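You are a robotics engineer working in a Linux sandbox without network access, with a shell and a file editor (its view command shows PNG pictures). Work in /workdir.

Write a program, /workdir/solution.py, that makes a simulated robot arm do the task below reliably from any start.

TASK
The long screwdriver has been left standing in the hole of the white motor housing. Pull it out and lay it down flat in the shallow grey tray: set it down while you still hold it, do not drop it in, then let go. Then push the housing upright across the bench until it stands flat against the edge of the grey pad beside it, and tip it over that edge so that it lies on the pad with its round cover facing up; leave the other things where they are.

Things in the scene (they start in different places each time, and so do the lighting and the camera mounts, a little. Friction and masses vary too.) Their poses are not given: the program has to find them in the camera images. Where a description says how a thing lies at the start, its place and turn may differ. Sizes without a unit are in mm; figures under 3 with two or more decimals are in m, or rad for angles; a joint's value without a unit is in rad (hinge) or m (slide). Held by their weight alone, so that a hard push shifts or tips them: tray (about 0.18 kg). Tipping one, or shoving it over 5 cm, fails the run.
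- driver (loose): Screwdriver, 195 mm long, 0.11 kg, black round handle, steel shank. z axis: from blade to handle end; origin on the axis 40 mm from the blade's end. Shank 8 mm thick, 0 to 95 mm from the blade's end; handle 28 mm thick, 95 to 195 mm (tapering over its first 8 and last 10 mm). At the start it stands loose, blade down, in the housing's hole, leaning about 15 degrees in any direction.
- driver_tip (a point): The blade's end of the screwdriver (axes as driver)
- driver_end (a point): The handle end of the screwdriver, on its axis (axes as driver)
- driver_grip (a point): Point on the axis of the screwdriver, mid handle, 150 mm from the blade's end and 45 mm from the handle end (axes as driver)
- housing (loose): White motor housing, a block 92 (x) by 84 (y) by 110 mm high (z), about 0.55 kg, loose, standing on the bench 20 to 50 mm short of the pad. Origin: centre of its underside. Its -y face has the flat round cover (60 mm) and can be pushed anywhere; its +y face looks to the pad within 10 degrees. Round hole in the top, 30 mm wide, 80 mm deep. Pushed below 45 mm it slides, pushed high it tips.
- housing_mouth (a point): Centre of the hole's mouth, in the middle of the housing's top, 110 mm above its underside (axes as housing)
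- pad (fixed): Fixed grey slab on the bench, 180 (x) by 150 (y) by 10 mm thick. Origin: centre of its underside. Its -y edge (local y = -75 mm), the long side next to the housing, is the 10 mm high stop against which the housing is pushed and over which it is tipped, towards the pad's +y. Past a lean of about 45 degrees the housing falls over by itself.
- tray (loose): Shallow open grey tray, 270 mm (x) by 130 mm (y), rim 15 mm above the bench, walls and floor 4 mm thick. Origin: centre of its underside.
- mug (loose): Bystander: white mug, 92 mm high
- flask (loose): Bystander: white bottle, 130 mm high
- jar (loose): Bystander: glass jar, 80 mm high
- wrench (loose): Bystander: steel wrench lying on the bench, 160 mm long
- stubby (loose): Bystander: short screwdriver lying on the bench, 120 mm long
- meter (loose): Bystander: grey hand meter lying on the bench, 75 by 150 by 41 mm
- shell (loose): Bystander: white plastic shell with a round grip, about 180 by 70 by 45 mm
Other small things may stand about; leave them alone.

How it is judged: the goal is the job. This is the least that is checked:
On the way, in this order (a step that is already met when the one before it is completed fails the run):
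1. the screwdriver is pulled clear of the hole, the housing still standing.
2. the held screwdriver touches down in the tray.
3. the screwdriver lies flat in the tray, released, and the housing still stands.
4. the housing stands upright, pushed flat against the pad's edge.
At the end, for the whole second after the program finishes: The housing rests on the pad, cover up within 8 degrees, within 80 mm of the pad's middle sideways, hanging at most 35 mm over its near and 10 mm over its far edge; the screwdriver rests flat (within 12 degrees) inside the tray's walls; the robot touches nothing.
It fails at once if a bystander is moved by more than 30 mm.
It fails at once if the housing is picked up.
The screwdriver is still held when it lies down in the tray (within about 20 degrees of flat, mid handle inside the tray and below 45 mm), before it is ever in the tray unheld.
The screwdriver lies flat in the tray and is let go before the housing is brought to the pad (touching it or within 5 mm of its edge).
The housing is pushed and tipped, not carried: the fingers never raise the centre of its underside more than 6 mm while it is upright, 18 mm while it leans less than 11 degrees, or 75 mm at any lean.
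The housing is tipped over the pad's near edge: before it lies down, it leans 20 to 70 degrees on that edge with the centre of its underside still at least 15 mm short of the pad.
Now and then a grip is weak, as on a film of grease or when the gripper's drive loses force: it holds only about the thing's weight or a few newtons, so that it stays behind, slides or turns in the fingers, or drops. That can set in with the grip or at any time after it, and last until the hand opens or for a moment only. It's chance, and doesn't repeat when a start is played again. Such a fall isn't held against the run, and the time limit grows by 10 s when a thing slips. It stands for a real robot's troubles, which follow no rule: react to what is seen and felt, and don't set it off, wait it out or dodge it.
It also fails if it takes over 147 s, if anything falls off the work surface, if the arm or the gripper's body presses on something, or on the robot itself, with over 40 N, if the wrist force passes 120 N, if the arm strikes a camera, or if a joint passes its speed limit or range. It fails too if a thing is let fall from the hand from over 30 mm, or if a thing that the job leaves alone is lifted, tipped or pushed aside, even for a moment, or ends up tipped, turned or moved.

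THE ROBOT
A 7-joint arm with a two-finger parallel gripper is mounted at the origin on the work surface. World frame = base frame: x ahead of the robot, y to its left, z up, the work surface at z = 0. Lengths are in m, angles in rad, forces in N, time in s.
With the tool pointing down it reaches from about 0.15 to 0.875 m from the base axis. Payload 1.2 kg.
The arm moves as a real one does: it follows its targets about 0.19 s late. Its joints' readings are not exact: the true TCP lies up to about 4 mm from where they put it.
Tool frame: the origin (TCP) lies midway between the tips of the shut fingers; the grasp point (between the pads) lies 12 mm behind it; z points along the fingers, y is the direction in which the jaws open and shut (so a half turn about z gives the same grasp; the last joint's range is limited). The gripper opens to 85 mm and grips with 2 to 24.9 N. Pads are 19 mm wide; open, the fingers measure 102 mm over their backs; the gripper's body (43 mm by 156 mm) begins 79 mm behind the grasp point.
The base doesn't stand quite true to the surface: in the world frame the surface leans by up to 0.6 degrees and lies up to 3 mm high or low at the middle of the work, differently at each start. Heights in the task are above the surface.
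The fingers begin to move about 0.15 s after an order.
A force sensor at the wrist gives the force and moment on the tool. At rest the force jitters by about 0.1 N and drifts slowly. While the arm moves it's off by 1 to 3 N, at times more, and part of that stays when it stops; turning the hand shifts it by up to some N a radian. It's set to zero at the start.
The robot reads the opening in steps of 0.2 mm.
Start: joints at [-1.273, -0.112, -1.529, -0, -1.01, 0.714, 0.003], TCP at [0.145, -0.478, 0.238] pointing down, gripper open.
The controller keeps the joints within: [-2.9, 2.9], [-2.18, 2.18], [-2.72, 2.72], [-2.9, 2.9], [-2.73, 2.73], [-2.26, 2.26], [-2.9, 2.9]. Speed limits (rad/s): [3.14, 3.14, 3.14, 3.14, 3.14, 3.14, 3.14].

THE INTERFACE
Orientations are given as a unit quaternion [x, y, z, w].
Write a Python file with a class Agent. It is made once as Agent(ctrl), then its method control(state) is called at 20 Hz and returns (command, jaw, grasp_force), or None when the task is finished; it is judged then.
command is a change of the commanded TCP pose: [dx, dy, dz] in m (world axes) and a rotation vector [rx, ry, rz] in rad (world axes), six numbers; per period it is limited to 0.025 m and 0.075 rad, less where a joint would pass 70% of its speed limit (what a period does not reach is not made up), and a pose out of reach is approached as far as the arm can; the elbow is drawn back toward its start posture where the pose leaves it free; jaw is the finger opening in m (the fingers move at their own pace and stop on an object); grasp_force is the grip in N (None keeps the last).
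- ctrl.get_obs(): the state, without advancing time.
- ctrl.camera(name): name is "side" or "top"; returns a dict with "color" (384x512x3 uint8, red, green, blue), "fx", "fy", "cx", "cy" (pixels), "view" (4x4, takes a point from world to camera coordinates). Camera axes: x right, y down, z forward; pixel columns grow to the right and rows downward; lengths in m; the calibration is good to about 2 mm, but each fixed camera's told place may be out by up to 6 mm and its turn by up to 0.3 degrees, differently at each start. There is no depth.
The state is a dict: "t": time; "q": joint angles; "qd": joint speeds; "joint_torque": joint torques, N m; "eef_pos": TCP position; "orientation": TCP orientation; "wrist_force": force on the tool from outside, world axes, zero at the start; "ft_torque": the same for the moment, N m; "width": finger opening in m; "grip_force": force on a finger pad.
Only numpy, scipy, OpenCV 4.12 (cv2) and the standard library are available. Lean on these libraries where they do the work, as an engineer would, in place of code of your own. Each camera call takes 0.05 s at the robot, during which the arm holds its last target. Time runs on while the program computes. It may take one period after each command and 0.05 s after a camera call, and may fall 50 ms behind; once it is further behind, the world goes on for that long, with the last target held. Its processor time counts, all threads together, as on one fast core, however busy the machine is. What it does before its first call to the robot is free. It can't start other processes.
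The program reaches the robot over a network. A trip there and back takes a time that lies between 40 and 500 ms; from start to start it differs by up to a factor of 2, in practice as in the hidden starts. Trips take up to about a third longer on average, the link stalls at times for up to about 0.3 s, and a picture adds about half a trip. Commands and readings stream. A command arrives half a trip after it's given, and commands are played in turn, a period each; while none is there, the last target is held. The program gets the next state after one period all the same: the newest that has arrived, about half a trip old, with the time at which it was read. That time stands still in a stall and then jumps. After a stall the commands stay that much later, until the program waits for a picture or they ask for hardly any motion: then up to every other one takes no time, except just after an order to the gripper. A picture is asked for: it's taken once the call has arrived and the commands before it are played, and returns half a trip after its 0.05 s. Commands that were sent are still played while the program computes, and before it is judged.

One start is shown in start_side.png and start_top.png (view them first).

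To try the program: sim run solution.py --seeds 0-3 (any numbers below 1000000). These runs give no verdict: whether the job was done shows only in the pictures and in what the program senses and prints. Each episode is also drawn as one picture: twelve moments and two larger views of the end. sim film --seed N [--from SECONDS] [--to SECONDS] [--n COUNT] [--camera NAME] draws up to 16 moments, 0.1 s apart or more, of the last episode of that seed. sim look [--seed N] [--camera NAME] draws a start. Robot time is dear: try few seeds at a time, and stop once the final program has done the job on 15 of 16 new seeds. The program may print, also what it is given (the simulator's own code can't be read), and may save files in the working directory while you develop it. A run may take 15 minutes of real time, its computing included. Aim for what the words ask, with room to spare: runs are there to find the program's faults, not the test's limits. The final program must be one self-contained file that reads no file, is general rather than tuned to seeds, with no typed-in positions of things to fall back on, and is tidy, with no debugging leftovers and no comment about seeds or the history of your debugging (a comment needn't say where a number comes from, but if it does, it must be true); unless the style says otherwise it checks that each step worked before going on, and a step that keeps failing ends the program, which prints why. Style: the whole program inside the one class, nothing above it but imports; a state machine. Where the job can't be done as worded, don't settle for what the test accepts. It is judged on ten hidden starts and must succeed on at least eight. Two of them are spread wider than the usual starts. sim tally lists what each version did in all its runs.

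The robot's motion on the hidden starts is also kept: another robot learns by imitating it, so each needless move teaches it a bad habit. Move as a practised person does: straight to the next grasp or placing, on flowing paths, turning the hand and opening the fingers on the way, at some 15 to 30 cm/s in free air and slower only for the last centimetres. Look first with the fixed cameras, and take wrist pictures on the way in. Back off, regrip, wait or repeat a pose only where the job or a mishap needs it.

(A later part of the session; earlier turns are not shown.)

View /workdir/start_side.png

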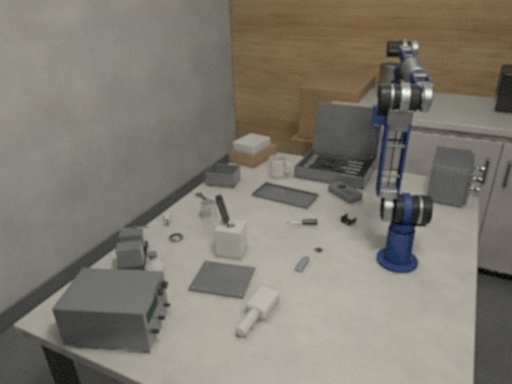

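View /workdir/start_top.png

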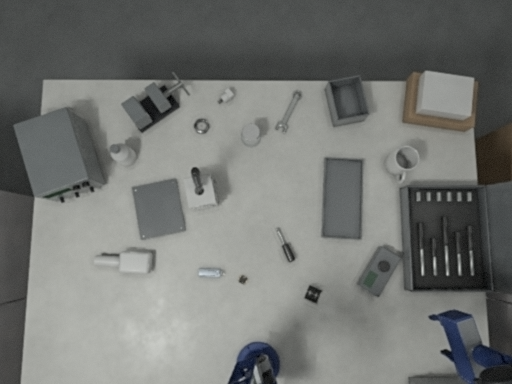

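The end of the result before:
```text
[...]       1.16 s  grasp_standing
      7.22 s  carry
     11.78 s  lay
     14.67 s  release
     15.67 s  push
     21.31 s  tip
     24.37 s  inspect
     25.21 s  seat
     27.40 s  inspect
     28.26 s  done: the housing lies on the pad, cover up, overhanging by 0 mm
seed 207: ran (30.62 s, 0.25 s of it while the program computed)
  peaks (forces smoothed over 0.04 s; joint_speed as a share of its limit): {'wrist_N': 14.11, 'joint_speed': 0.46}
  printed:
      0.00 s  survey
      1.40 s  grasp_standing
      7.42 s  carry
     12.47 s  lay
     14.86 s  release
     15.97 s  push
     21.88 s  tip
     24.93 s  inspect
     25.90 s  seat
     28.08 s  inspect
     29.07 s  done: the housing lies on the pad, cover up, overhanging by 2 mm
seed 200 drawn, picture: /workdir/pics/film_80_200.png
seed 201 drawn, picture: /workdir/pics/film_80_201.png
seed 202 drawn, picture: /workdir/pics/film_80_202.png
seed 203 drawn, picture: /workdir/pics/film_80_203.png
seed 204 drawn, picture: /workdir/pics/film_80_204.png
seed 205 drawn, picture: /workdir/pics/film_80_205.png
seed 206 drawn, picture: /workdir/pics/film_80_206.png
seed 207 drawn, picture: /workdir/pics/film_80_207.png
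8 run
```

```bash
cd /workdir && cat > ends.py <<'E'
import cv2,sys,glob,numpy as np
ims=[]
for s in range(int(sys.argv[1]),int(sys.argv[2])+1):
    f=sorted(glob.glob(f'pics/film_*_{s}.png'),key=lambda x:int(x.split('_')[1]))[-1]
    im=cv2.imread(f)[675:].copy(); cv2.putText(im,str(s),(10,50),0,1,(0,0,255),2); ims.append(im)
for k in range(0,len(ims),4):
    g=ims[k:k+4]
    while len(g)<4: g.append(g[0]*0)
    cv2.imwrite(f'pics/e{k//4}.png',np.vstack([np.hstack(g[:2]),np.hstack(g[2:])]))
E
python3 ends.py 200 207
```

View /workdir/pics/e0.png

View /workdir/pics/e1.png

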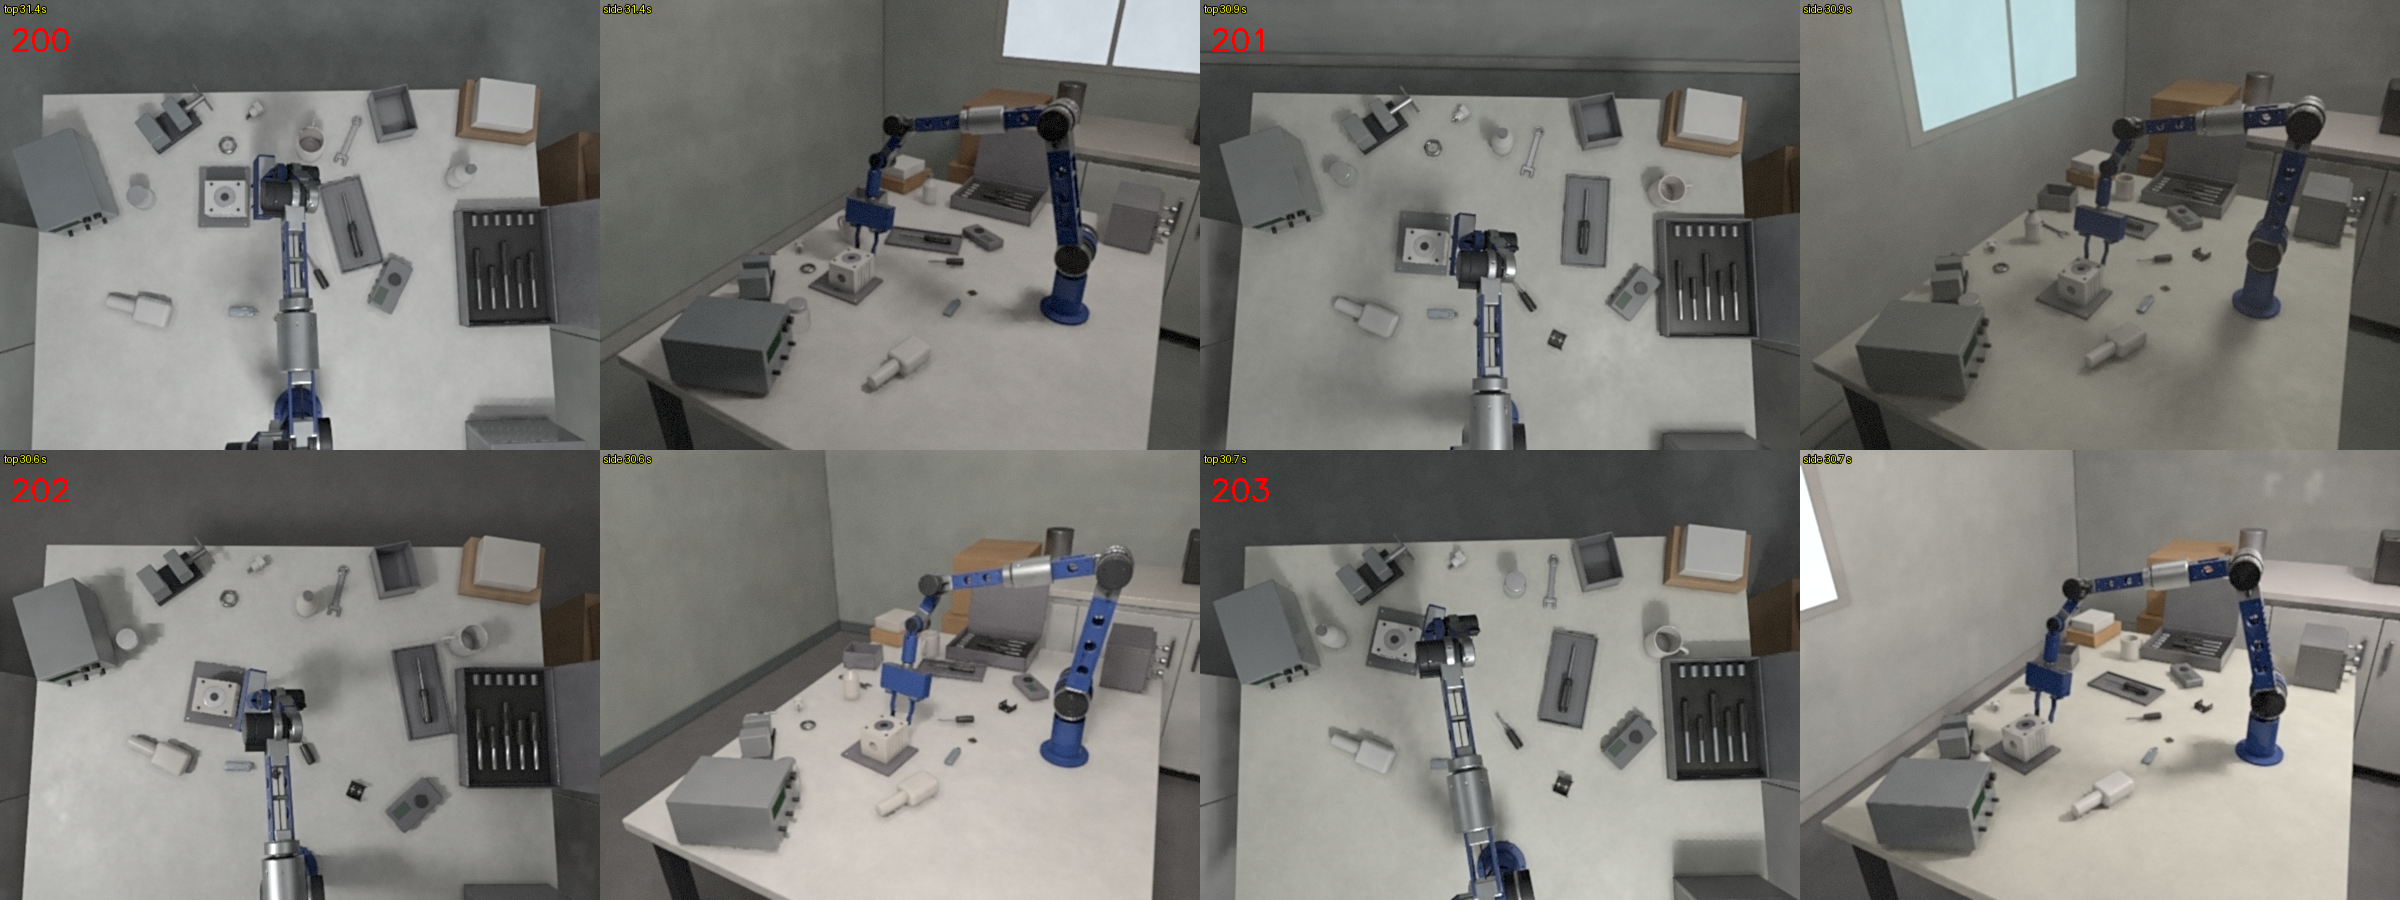

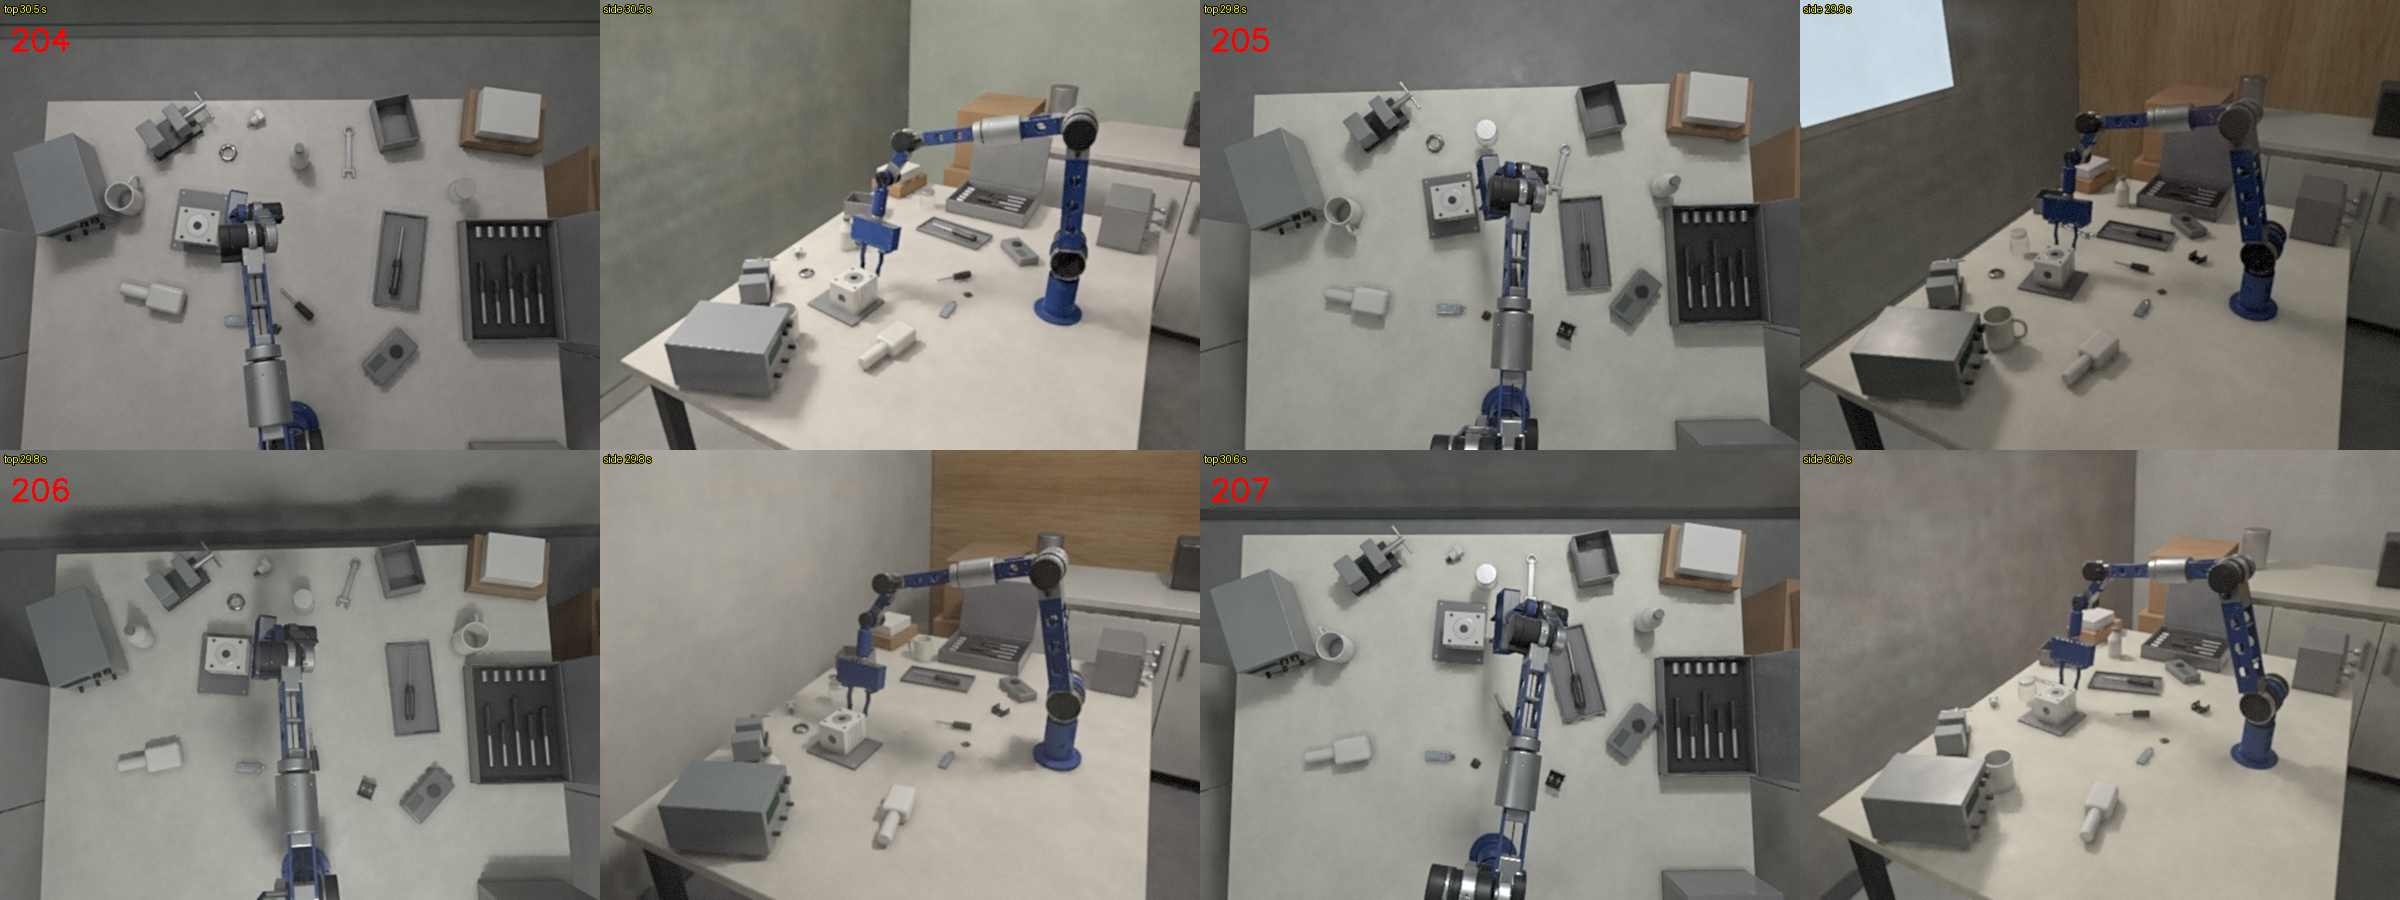

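```bash
cd /workdir && sim run solution.py --seeds 208-215 | grep -v "s  \(survey\|grasp_standing\|carry\|lay\|release\|push\|tip\|inspect\|seat\)$" | grep -v "drawn\|printed"; python3 ends.py 208 215; sim tally | tail -2
```

View /workdir/pics/e0.png

View /workdir/pics/e1.png

```text
seed 208: ran (29.18 s, 0.09 s of it while the program computed)
  peaks (forces smoothed over 0.04 s; joint_speed as a share of its limit): {'wrist_N': 14.55, 'joint_speed': 0.45}
     27.65 s  done: the housing lies on the pad, cover up, overhanging by 0 mm
seed 209: ran (29.17 s, 0.17 s of it while the program computed)
  peaks (forces smoothed over 0.04 s; joint_speed as a share of its limit): {'wrist_N': 13.21, 'joint_speed': 0.47}
     27.66 s  done: the housing lies on the pad, cover up, overhanging by 0 mm
seed 210: ran (28.54 s, 0.18 s of it while the program computed)
  peaks (forces smoothed over 0.04 s; joint_speed as a share of its limit): {'wrist_N': 12.16, 'joint_speed': 0.5}
     27.07 s  done: the housing lies on the pad, cover up, overhanging by 2 mm
seed 211: ran (30.69 s, 0.21 s of it while the program computed)
  peaks (forces smoothed over 0.04 s; joint_speed as a share of its limit): {'wrist_N': 12.82, 'joint_speed': 0.42}
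     29.12 s  done: the housing lies on the pad, cover up, overhanging by 2 mm
seed 212: ran (34.43 s, 0.94 s of it while the program computed)
  peaks (forces smoothed over 0.04 s; joint_speed as a share of its limit): {'wrist_N': 13.31, 'joint_speed': 0.48}
     16.03 s  screwdriver or housing is not seen where it should be
     16.03 s  reassess
     32.89 s  done: the housing lies on the pad, cover up, overhanging by 0 mm
seed 213: ran (30.17 s, 0.16 s of it while the program computed)
  peaks (forces smoothed over 0.04 s; joint_speed as a share of its limit): {'wrist_N': 17.19, 'joint_speed': 0.43}
     28.62 s  done: the housing lies on the pad, cover up, overhanging by 0 mm
seed 214: ran (29.71 s, 0.15 s of it while the program computed)
  peaks (forces smoothed over 0.04 s; joint_speed as a share of its limit): {'wrist_N': 12.73, 'joint_speed': 0.5}
     28.20 s  done: the housing lies on the pad, cover up, overhanging by 3 mm
seed 215: ran (29.55 s, 0.1 s of it while the program computed)
  peaks (forces smoothed over 0.04 s; joint_speed as a share of its limit): {'wrist_N': 12.58, 'joint_speed': 0.47}
     28.05 s  done: the housing lies on the pad, cover up, overhanging by 2 mm
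8 run
version 21, trial.py: 2 runs, on seeds 114-115; peak wrist force 14 N, highest fall 1 mm, largest shift of a thing to be left alone 0 mm
version 22, solution.py as it stands: 16 runs, on seeds 200-215; peak wrist force 17 N, highest fall 2 mm, largest shift of a thing to be left alone 0 mm
```

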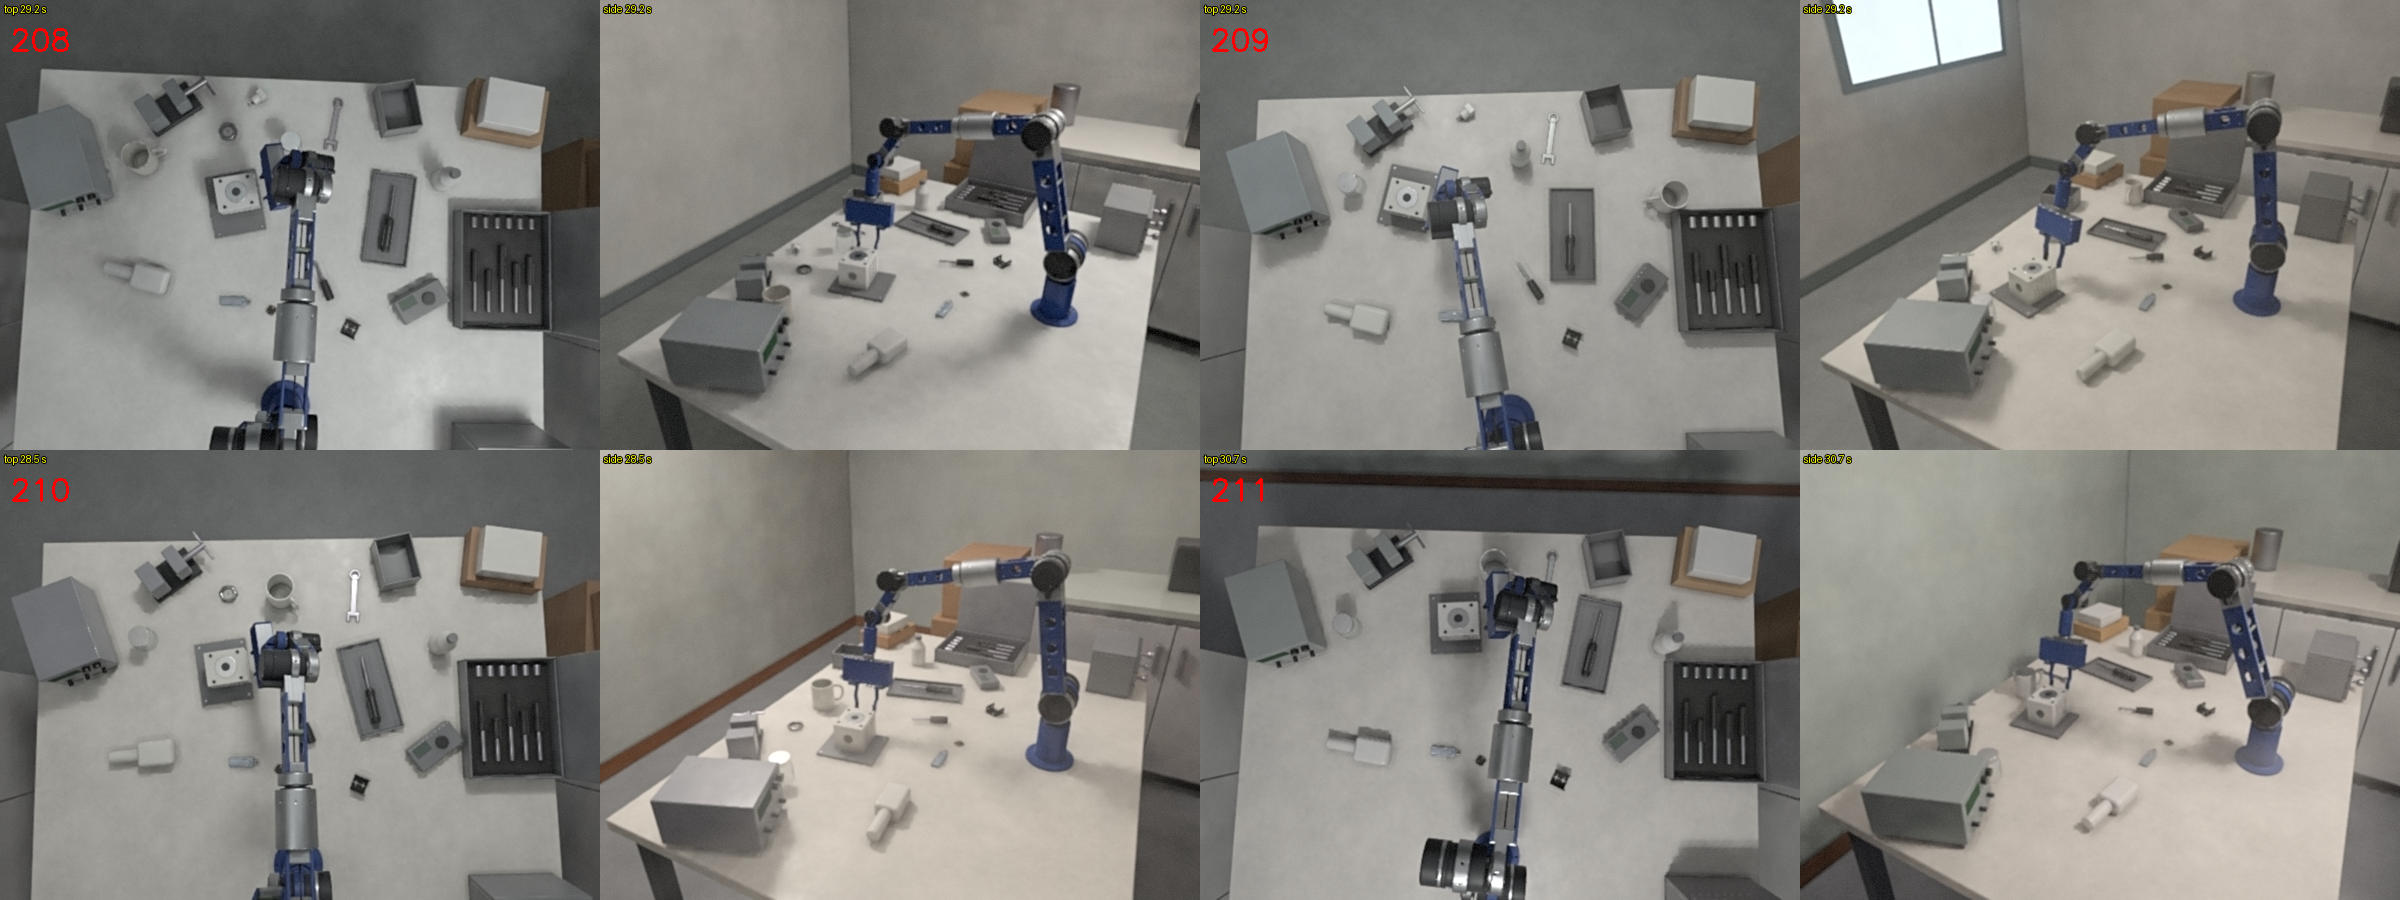

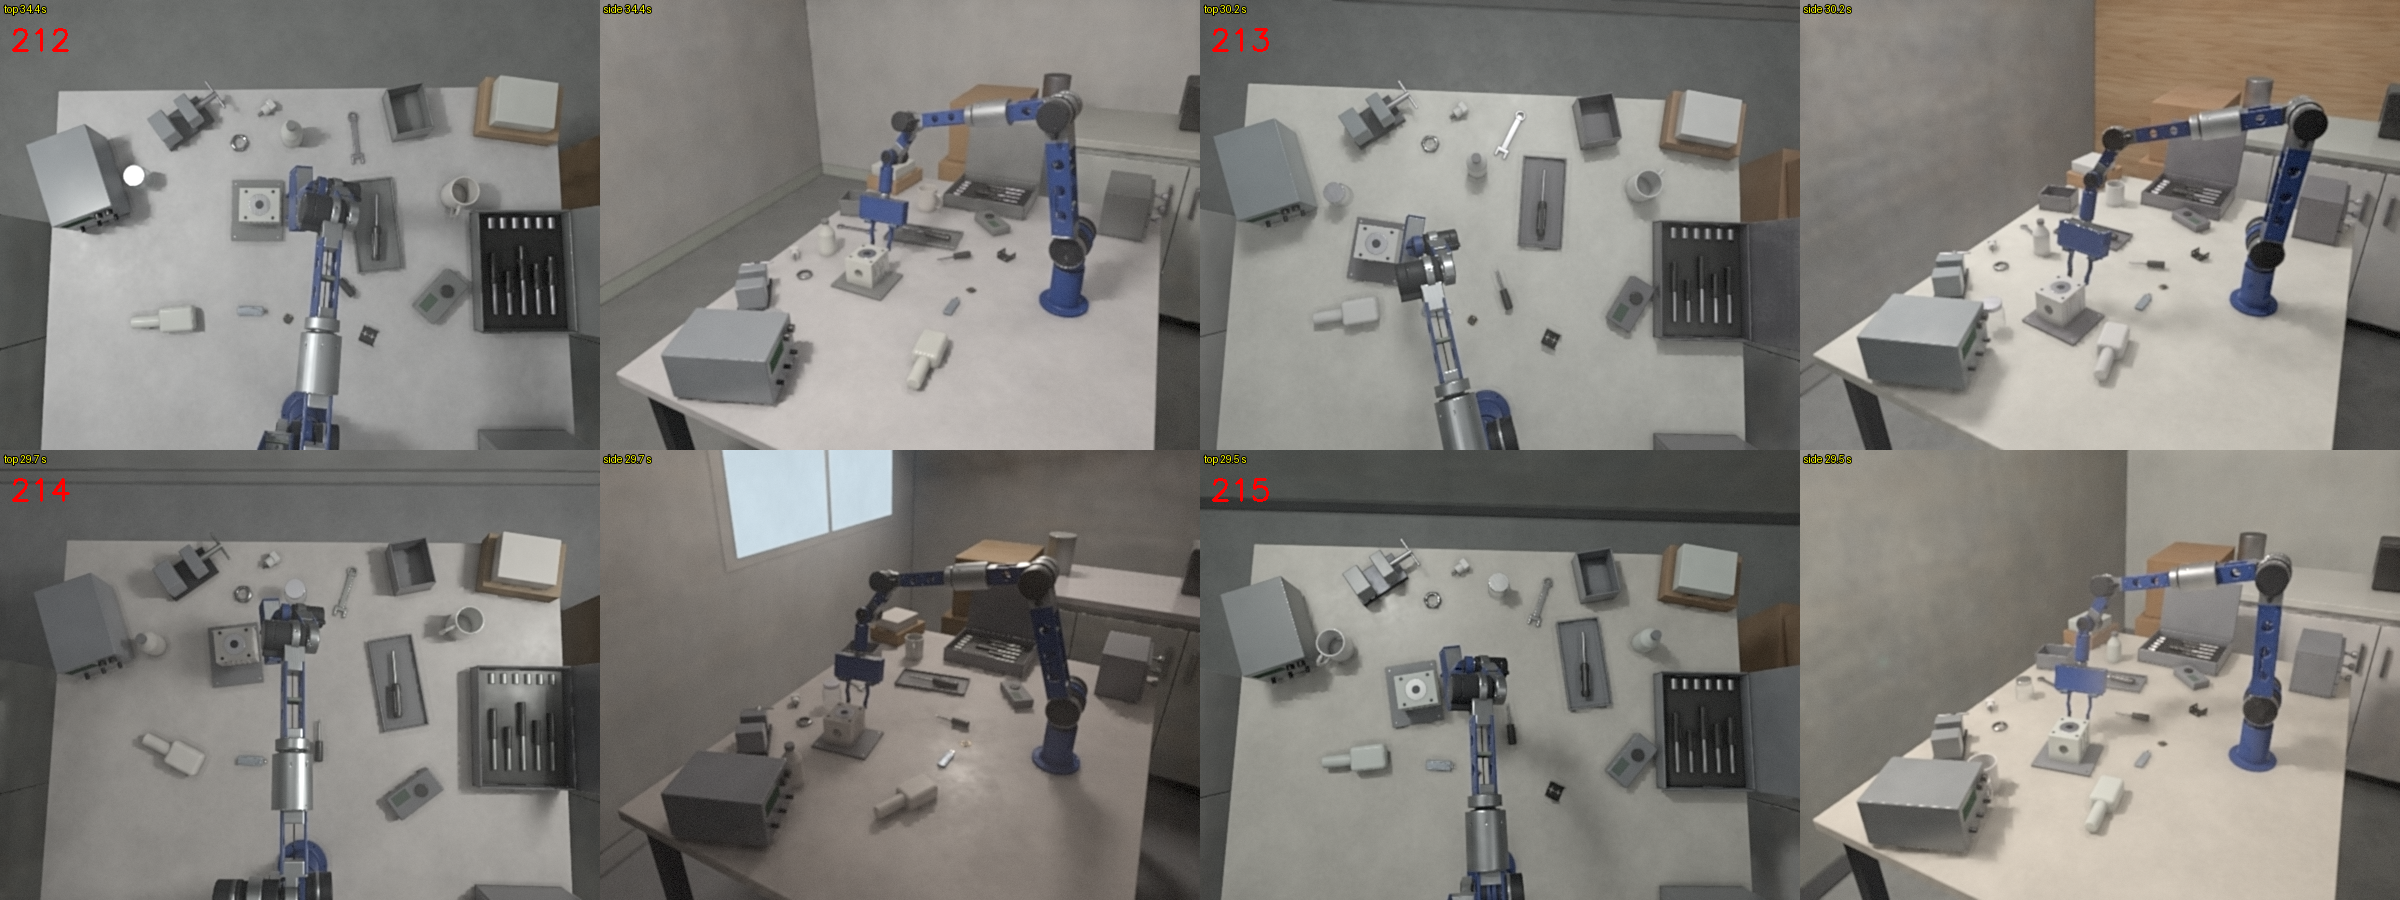

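```bash
cd /workdir && sim film --seed 212 --from 14.5 --to 21 --n 9 --camera side; python3 -c "import ast;t=ast.parse(open('solution.py').read());print([type(n).__name__ for n in t.body])"; awk 'length>120' solution.py | wc -l; grep -n -i "seed\|open(\|debug" solution.py; ls -t pics | head -1
```

```text
picture: /workdir/pics/part_2_212.png
['Import', 'Import', 'ImportFrom', 'ImportFrom', 'ClassDef']
0
part_2_212.png
```

View /workdir/pics/part_2_212.png

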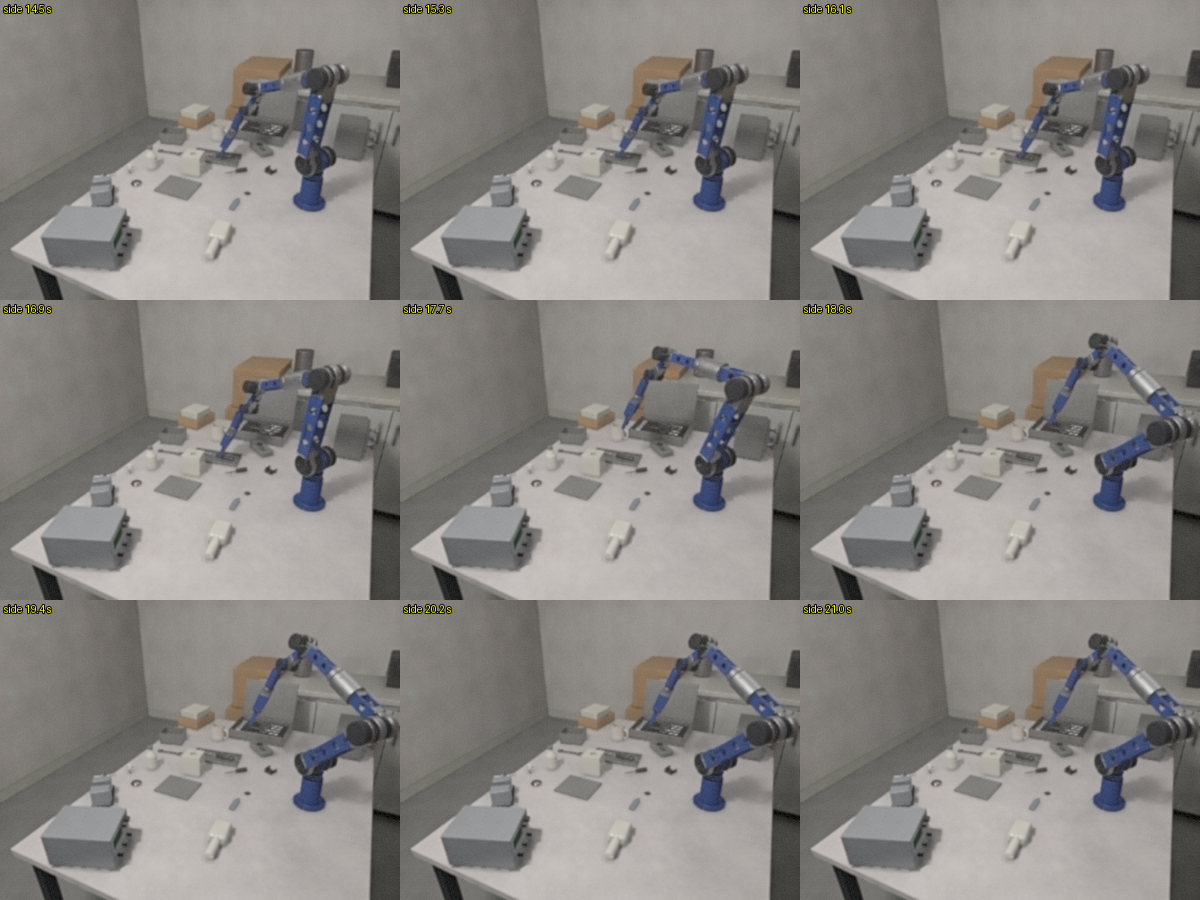

